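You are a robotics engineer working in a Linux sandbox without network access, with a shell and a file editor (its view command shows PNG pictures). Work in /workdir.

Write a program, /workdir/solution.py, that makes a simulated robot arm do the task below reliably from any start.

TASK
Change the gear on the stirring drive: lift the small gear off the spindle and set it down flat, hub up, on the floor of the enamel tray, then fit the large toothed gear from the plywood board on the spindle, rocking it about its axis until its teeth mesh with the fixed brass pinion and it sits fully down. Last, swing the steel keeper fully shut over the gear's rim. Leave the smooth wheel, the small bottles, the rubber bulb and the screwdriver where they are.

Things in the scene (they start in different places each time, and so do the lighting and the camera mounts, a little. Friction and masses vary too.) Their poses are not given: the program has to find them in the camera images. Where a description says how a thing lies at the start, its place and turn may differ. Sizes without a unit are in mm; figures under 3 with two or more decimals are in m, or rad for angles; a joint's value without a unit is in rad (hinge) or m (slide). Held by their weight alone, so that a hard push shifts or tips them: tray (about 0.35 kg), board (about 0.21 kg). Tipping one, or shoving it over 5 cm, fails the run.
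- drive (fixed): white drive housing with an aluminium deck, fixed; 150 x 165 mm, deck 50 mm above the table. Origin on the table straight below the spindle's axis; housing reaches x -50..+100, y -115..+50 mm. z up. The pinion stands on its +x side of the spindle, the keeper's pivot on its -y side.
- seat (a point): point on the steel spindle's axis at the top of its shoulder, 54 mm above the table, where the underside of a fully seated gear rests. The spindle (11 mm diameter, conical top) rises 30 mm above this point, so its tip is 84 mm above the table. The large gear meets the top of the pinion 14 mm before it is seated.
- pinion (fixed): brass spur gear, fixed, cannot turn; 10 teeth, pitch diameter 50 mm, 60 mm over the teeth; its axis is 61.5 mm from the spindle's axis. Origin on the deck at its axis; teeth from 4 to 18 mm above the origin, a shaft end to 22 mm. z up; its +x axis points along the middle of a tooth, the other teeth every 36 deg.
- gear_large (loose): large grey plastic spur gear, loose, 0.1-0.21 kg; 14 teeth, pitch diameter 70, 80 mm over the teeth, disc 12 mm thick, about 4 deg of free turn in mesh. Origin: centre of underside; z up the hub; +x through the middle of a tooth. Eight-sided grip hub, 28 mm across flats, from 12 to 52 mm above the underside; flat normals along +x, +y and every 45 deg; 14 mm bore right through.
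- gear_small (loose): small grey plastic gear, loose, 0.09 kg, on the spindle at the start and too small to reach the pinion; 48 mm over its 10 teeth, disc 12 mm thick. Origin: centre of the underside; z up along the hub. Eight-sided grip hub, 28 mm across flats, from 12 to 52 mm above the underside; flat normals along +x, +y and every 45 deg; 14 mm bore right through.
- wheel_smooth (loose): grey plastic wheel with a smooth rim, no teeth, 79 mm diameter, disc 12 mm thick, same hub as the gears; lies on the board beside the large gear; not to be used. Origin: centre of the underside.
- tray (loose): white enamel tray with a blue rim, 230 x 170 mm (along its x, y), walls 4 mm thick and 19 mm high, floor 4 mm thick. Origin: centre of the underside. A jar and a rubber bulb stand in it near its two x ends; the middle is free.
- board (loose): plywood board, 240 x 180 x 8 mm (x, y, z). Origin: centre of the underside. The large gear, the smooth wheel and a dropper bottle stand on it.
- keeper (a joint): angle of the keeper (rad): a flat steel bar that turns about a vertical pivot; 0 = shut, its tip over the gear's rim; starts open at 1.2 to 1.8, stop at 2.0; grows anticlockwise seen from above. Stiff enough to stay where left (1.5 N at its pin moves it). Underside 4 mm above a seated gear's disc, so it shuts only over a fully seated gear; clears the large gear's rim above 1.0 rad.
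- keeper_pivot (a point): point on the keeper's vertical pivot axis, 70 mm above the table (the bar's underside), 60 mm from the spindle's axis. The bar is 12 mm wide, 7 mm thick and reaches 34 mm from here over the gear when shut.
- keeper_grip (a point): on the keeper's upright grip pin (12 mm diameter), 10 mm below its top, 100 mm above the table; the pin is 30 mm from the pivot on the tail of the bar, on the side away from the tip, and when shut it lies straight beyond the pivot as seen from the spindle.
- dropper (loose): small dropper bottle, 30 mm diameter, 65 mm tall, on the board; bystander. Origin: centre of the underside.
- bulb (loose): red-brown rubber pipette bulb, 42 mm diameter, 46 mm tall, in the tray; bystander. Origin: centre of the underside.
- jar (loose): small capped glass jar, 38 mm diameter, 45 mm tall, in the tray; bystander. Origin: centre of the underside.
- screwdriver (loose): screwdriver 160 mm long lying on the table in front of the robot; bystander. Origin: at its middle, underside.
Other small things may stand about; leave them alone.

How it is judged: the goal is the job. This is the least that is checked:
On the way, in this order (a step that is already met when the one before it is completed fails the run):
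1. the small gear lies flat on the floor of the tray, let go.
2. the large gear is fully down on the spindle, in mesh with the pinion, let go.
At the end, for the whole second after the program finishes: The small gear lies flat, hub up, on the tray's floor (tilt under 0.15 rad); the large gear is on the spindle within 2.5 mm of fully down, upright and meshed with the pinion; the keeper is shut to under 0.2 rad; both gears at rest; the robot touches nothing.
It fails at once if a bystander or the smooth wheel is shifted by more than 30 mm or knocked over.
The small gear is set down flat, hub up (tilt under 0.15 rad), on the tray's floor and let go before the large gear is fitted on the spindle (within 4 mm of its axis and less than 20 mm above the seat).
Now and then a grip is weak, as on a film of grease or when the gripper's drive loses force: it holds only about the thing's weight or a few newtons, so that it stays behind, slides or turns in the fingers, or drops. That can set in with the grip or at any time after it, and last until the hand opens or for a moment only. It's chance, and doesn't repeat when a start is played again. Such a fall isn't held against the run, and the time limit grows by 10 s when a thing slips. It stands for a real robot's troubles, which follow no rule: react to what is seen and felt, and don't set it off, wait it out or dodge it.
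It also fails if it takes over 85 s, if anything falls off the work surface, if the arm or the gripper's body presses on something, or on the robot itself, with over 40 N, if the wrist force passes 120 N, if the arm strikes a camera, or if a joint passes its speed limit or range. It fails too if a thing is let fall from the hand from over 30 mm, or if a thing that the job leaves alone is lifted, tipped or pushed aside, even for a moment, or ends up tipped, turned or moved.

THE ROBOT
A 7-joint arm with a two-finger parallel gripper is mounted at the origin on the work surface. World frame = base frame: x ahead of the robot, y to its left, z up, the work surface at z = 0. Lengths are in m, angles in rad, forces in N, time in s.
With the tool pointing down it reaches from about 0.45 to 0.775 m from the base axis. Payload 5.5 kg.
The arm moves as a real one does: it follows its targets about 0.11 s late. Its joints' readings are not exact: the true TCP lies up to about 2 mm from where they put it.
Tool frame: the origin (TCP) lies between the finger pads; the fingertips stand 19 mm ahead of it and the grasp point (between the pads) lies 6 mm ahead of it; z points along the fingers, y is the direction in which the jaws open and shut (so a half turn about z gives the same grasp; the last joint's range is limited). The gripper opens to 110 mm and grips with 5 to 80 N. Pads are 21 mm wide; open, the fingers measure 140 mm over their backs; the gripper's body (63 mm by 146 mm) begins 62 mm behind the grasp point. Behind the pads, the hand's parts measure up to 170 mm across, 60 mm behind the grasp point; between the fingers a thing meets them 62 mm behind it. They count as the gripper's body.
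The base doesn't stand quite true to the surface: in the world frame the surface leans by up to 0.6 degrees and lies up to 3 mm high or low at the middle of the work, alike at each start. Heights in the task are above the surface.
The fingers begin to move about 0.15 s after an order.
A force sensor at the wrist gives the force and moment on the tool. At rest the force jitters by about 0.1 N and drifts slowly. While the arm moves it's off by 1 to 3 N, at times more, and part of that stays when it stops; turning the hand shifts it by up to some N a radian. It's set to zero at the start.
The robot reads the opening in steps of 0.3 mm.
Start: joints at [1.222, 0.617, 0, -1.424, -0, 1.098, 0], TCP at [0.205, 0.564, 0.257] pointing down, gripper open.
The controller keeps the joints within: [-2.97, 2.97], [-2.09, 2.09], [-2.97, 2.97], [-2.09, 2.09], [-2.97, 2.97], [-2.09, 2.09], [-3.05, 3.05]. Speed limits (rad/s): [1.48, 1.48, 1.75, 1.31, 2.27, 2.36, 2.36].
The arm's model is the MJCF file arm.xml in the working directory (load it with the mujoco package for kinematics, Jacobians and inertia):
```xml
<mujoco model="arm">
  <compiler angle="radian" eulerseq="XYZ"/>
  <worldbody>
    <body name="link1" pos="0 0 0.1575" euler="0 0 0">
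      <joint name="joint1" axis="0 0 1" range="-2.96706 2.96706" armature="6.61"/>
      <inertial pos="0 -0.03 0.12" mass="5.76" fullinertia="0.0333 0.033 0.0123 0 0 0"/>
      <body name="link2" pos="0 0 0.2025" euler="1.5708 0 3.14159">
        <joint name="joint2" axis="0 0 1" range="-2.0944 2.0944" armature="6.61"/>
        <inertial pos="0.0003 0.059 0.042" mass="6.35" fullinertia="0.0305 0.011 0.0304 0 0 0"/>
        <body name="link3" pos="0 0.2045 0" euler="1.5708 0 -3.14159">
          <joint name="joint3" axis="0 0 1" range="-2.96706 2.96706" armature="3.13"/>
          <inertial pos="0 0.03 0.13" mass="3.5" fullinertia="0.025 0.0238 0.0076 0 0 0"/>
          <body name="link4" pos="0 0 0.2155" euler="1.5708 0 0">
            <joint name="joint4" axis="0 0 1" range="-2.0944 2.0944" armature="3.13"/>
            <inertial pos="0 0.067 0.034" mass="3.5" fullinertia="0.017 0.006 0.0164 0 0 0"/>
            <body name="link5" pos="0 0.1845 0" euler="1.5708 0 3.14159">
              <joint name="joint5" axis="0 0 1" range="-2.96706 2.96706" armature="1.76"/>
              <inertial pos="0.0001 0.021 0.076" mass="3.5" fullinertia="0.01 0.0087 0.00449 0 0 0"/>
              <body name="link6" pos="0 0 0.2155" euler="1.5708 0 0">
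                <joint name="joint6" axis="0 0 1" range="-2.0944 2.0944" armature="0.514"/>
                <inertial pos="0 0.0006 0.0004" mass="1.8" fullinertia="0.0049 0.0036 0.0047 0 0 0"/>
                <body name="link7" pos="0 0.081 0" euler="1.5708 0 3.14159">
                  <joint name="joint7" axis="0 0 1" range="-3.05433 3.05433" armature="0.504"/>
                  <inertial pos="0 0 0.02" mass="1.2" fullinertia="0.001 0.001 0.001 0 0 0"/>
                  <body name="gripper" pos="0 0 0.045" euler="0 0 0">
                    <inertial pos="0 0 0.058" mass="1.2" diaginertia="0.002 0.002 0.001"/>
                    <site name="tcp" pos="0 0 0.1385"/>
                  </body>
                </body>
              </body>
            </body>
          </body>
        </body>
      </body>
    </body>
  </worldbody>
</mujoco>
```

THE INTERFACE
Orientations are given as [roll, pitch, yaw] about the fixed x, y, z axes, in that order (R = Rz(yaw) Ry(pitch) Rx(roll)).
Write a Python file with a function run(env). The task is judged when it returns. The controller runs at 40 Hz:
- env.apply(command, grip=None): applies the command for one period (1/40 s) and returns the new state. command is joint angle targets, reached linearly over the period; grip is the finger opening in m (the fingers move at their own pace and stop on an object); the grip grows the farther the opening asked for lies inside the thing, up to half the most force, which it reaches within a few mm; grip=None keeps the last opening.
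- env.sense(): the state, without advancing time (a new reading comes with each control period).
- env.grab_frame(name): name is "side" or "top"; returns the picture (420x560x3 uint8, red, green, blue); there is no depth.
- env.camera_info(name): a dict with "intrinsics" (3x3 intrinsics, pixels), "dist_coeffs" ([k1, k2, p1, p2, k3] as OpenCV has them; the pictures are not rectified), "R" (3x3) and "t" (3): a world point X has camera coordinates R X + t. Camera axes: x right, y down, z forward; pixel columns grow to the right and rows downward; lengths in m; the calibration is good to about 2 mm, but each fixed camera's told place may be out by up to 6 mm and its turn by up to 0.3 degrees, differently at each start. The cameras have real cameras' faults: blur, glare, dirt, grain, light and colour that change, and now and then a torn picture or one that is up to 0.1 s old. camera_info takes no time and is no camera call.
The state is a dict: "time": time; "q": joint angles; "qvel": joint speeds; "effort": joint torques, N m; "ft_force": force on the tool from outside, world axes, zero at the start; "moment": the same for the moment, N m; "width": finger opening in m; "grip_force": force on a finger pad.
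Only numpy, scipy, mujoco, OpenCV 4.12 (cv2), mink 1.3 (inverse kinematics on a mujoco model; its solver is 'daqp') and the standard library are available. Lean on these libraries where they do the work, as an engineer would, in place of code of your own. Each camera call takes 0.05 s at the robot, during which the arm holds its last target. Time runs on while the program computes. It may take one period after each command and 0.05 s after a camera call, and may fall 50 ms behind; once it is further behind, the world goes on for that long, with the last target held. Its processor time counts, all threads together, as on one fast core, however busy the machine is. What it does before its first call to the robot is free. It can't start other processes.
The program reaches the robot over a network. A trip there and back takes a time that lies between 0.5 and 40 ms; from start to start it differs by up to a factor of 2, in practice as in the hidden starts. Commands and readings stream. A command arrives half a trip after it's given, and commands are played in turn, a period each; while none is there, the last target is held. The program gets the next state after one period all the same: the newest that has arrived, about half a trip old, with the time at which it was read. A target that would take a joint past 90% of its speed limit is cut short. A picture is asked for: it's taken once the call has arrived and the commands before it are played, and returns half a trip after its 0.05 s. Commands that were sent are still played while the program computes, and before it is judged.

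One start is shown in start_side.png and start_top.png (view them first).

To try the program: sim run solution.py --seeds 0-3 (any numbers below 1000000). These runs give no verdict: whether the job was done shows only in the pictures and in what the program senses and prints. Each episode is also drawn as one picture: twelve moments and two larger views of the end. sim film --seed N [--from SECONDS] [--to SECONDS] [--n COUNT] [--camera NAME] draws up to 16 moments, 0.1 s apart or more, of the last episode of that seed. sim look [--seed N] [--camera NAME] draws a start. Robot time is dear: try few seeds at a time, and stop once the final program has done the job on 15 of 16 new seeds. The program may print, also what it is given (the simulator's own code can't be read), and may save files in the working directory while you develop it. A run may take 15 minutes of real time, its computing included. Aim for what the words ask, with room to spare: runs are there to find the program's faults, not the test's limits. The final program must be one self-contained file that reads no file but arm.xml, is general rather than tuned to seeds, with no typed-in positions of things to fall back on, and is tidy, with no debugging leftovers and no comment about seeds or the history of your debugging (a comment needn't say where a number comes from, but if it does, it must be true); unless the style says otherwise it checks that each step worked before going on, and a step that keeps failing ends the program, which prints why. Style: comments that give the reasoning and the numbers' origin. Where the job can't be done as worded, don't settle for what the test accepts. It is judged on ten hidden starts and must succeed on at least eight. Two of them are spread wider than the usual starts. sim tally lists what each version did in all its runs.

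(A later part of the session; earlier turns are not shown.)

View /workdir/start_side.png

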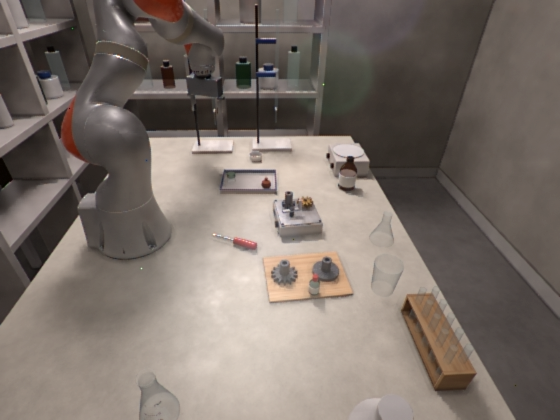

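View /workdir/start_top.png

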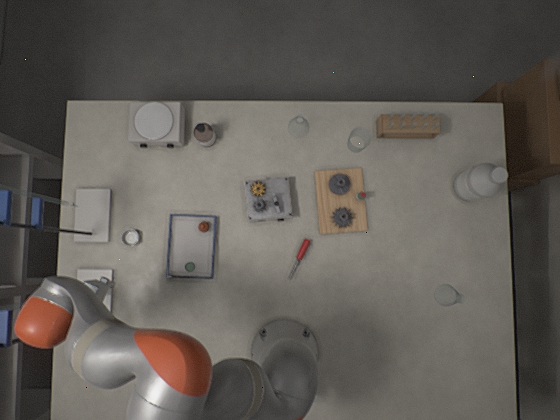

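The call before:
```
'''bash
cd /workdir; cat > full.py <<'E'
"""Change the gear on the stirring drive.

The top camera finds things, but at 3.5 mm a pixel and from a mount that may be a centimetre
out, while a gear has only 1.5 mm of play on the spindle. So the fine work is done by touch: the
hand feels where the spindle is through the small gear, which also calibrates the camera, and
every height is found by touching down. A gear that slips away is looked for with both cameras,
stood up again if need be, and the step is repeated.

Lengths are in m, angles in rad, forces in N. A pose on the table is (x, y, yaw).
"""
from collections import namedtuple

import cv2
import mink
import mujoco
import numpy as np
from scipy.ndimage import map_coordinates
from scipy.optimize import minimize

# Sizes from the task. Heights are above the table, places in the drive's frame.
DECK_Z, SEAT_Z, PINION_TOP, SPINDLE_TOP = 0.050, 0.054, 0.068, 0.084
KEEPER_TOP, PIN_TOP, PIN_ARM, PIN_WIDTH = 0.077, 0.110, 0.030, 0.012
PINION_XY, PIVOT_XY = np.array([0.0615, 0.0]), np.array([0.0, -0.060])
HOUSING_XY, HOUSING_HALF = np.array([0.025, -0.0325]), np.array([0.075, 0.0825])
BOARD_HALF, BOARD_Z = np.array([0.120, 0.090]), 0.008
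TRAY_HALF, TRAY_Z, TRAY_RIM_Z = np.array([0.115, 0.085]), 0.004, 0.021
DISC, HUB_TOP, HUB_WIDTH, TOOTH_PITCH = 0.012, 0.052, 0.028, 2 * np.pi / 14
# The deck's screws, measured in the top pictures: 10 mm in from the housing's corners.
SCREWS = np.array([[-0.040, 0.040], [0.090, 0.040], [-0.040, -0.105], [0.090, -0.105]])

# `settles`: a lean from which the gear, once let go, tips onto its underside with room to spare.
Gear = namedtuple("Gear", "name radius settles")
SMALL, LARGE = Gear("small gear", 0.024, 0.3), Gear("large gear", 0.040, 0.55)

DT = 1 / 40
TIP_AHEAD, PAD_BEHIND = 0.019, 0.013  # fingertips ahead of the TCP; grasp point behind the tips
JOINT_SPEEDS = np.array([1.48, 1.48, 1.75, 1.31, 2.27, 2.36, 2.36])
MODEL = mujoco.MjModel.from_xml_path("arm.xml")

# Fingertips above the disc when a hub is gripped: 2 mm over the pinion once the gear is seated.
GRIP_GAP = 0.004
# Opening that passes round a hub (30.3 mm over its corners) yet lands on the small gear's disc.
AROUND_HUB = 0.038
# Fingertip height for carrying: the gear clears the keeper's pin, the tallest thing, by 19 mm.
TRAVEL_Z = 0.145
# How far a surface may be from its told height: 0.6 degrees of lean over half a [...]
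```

View /tmp/a.png

```text
data/run_175480.pkl [3. 4.] 0.70
fits [(0.8, 0), (0.77, 0.13), (0.72, 1.74), (0.71, 1.75), (0.71, 1.26), (0.68, 1.6), (0.03, 0), (0.04, 0.4), (0.03, 1.8), (0.03, 1.56), (0.02, 1.83), (0.03, 1.58)] [0.629 0.02  0.055]
  small [ 113.1 -364.3] 0.055 0.0 0.29
fits [(1.15, 0), (1.09, 0.06), (0.89, 2.09), (0.88, 2.09), (0.89, 2.09), (0.85, 2.1), (1.12, 0), (1.06, 0.06), (0.77, 2.29), (0.77, 2.38), (0.79, 2.1), (0.75, 2.08)] [ 0.351 -0.33   0.014]
  large [ 1.2 -1.1] 0.008 0.0
data/run_142545.pkl [ 0.5 -1.5] 0.64
fits [(1.11, 0), (1.05, 0.04), (0.99, 1.62), (1.03, 1.73), (1.03, 1.75), (1.0, 1.59), (-0.16, 0), (-0.15, 0.03), (-0.13, 2.24), (-0.13, 1.96), (-0.12, 1.06), (-0.12, 2.15)] [ 0.408 -0.377  0.009]
  small [-0.3 -1.9] 0.004 0.0 0.25
fits [(0.93, 0), (0.88, 0.0), (0.59, 2.09), (0.61, 2.09), (0.63, 2.1), (0.58, 2.08), (0.92, 0), (0.87, 0.0), (0.57, 2.2), (0.59, 2.1), (0.56, 2.63), (0.58, 2.1)] [0.57  0.373 0.014]
  large [-1.9 -8.6] 0.008 0.0
data/run_030648.pkl [-1.5  2. ] 0.73
fits [(1.09, 0), (1.04, 0.06), (0.95, 1.57), (0.96, 1.93), (0.95, 1.53), (0.96, 1.81), (-0.1, 0), (-0.06, 0.33), (-0.02, 1.98), (-0.0, 1.63), (-0.01, 1.74), (-0.02, 2.03)] [ 0.609 -0.341  0.011]
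  small [ 0.4 -0. ] 0.004 0.0 0.29
fits [(0.85, 0), (0.82, 0.13), (0.69, 2.08), (0.69, 2.09), (0.69, 2.09), (0.69, 2.09), (0.87, 0), (0.84, 0.09), (0.71, 2.09), (0.71, 2.09), (0.71, 2.1), (0.71, 2.09)] [0.506 0.259 0.039]
  large [ 2.8 -2.2] 0.008 0.0
data/run_138463.pkl [ 1.  -1.5] 0.70
fits [(1.1, 0), (1.04, 0.04), (1.01, 1.76), (0.95, 1.62), (1.01, 1.79), (1.01, 2.17), (-0.12, 0), (-0.09, 0.39), (-0.05, 1.71), (-0.02, 2.22), (-0.02, 2.19), (-0.04, 1.5)] [ 0.454 -0.301  0.008]
  small [ 2.1 -0.6] 0.004 0.0 0.31
fits [(1.03, 0), (0.98, 0.0), (0.78, 2.09), (0.78, 2.09), (0.78, 2.09), (0.76, 2.1), (1.05, 0), (0.99, 0.0), (0.78, 2.09), (0.76, 2.17), (0.79, 2.09), (0.75, 2.64)] [0.494 0.273 0.017]
  large [ 0.1 -2.9] 0.008 0.0
data/run_101213.pkl [0.  2.5] 0.70
fits [(1.06, 0), (1.0, 0.06), (0.92, 2.1), (0.93, 2.05), (0.89, 1.6), (0.86, 1.87), (1.07, 0), (1.01, 0.04), (0.78, 1.75), (0.93, 2.04), (0.89, 1.72), (0.73, 1.26)] [ 0.537 -0.277  0.026]
  small [0.6 1.6] 0.004 0.0 0.33
fits [(1.04, 0), (1.02, 0.27), (0.89, 2.09), (0.89, 2.09), (0.89, 2.09), (0.87, 2.1), (1.06, 0), (1.04, 0.27), (0.89, 2.09), (0.89, 2.1), (0.87, 2.14), (0.9, 2.09)] [0.59  0.247 0.029]
  large [2.1 0.9] 0.008 0.0
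data/run_032952.pkl [0.  0.5] 0.71
fits [(1.02, 0), (0.97, 0.08), (0.9, 1.49), (0.89, 1.99), (0.89, 1.91), (0.87, 2.25), (-0.29, 0), (-0.24, 0.38), (-0.19, 1.97), (-0.2, 1.75), (-0.22, 1.78), (-0.19, 2.05)] [ 0.567 -0.341  0.016]
  small [-0.5  0.6] 0.004 0.0 0.29
fits [(0.86, 0), (0.82, 0.06), (0.63, 2.09), (0.62, 2.09), (0.63, 2.1), (0.64, 2.09), (0.87, 0), (0.82, 0.04), (0.63, 2.09), (0.63, 2.09), (0.64, 2.09), (0.66, 2.16)] [0.547 0.277 0.02 ]
  large [-1.  -2.8] 0.008 0.0
data/run_069106.pkl [1. 1.] 0.66
fits [(0.94, 0), (0.89, 0.11), (0.84, 1.58), (0.85, 1.57), (0.84, 1.58), (0.85, 1.57), (-0.08, 0), (-0.07, 0.11), (-0.08, 1.77), (-0.09, 1.73), (-0.09, 1.77), (-0.07, 1.29)] [0.532 0.344 0.003]
  small [-3.7 -5.6] 0.004 0.0 0.30
fits [(1.13, 0), (1.08, 0.09), (0.93, 2.12), (0.93, 2.15), (0.9, 2.12), (0.89, 2.14), (1.16, 0), (1.11, 0.12), (0.88, 2.28), (0.94, 2.23), (0.85, 2.37), (0.95, 2.19)] [ 0.53  -0.42   0.014]
  large [-1.  -0.2] 0.008 0.0
data/run_035728.pkl [-1.  1.] 0.69
fits [(0.96, 0), (0.93, 0.14), (0.86, 1.82), (0.89, 2.13), (0.86, 1.67), (0.85, 1.27), (0.93, 0), (0.91, 0.15), (0.9, 0.16), (0.74, 1.75), (0.81, 2.89), (0.83, 0.59)] [0.418 0.417 0.005]
  small [-4.  -1.9] 0.004 0.0 0.34
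fits [(1.1, 0), (1.04, 0.05), (0.86, 2.09), (0.87, 2.09), (0.83, 2.1), (0.79, 2.22), (1.12, 0), (1.06, 0.05), (0.85, 2.09), (0.86, 2.09), (0.84, 2.1), (0.82, 2.32)] [ 0.551 -0.274  0.025]
  large [-2.2  0.3] 0.008 0.0
data/run_198278.pkl [-1.5  0. ] 0.72
fits [(1.06, 0), (1.01, 0.06), (0.93, 1.66), (0.91, 2.38), (0.88, 1.62), (0.89, 2.49), (-0.19, 0), (-0.13, 0.36), (-0.09, 2.0), (-0.07, 1.75), (-0.08, 1.78), (-0.1, 1.96)] [ 0.467 -0.339  0.007]
  small [1.3 1.6] 0.004 0.0 0.26
fits [(1.03, 0), (0.97, 0.0), (0.81, 2.08), (0.81, 2.09), (0.8, 2.09), (0.8, 2.09), (1.04, 0), (0.98, 0.02), (0.81, 2.09), (0.79, 2.11), (0.77, 2.14), (0.81, 2.09)] [0.515 0.363 0.017]
  large [1.1 0.1] 0.008 0.0
data/run_298564.pkl [0.  1.5] 0.62
fits [(1.05, 0), (1.0, 0.05), (0.94, 1.78), (0.93, 1.75), (0.97, 1.63), (0.94, 1.75), (-0.19, 0), (-0.18, 0.09), (-0.19, 2.2), (-0.18, 1.64), (-0.19, 1.66), (-0.18, 1.52)] [ 0.544 -0.322  0.012]
  small [ 0.8 -8.5] 0.004 0.0 0.25
fits [(1.02, 0), (0.96, 0.03), (0.76, 2.09), (0.76, 2.09), (0.76, 2.09), (0.75, 2.09), (1.04, 0), (0.99, 0.04), (0.77, 2.09), (0.78, 2.09), (0.77, 2.09), (0.77, 2.1)] [0.465 0.467 0.041]
  large [ 1.3 -1. ] 0.008 0.0
data/run_141114.pkl [-3.5  1.5] 0.67
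fits [(1.05, 0), (1.0, 0.04), (0.95, 1.66), (0.97, 1.75), (0.97, 1.72), (0.95, 1.6), (-0.18, 0), (-0.14, 0.41), (-0.09, 1.89), (-0.1, 1.69), (-0.09, 1.92), (-0.13, 1.74)] [ 0.492 -0.434  0.001]
  small [-1.  -1.4] 0.004 0.0 0.26
fits [(0.95, 0), (0.91, 0.07), (0.74, 2.09), (0.76, 2.12), (0.73, 2.1), (0.76, 2.11), (1.01, 0), (0.96, 0.05), (0.1, 2.08), (0.79, 2.09), (0.8, 2.09), (0.79, 2.23)] [0.503 0.388 0.015]
  large [-0.1 -0.1] 0.008 0.0
data/run_045896.pkl [-1.   1.5] 0.66
fits [(0.91, 0), (0.93, 0.34), (0.98, 1.73), (0.96, 2.02), (0.98, 1.74), (0.97, 2.07), (-0.35, 0), (-0.27, 0.36), (-0.23, 1.78), (-0.23, 2.17), (-0.24, 1.79), (-0.23, 2.07)] [ 0.521 -0.339 -0.004  0.343 -1.71 ]
  small [87.4 74.6] 0.004 1.74 0.30
fits [(1.09, 0), (1.04, 0.04), (0.84, 2.09), (0.85, 2.1), (0.84, 2.09), (0.85, 2.1), (1.07, 0), (1.02, 0.08), (0.79, 2.19), (0.77, 2.48), (0.8, 2.1), (0.74, 2.73)] [0.61  0.213 0.013]
  large [-1.6  2.3] 0.008 0.0
```

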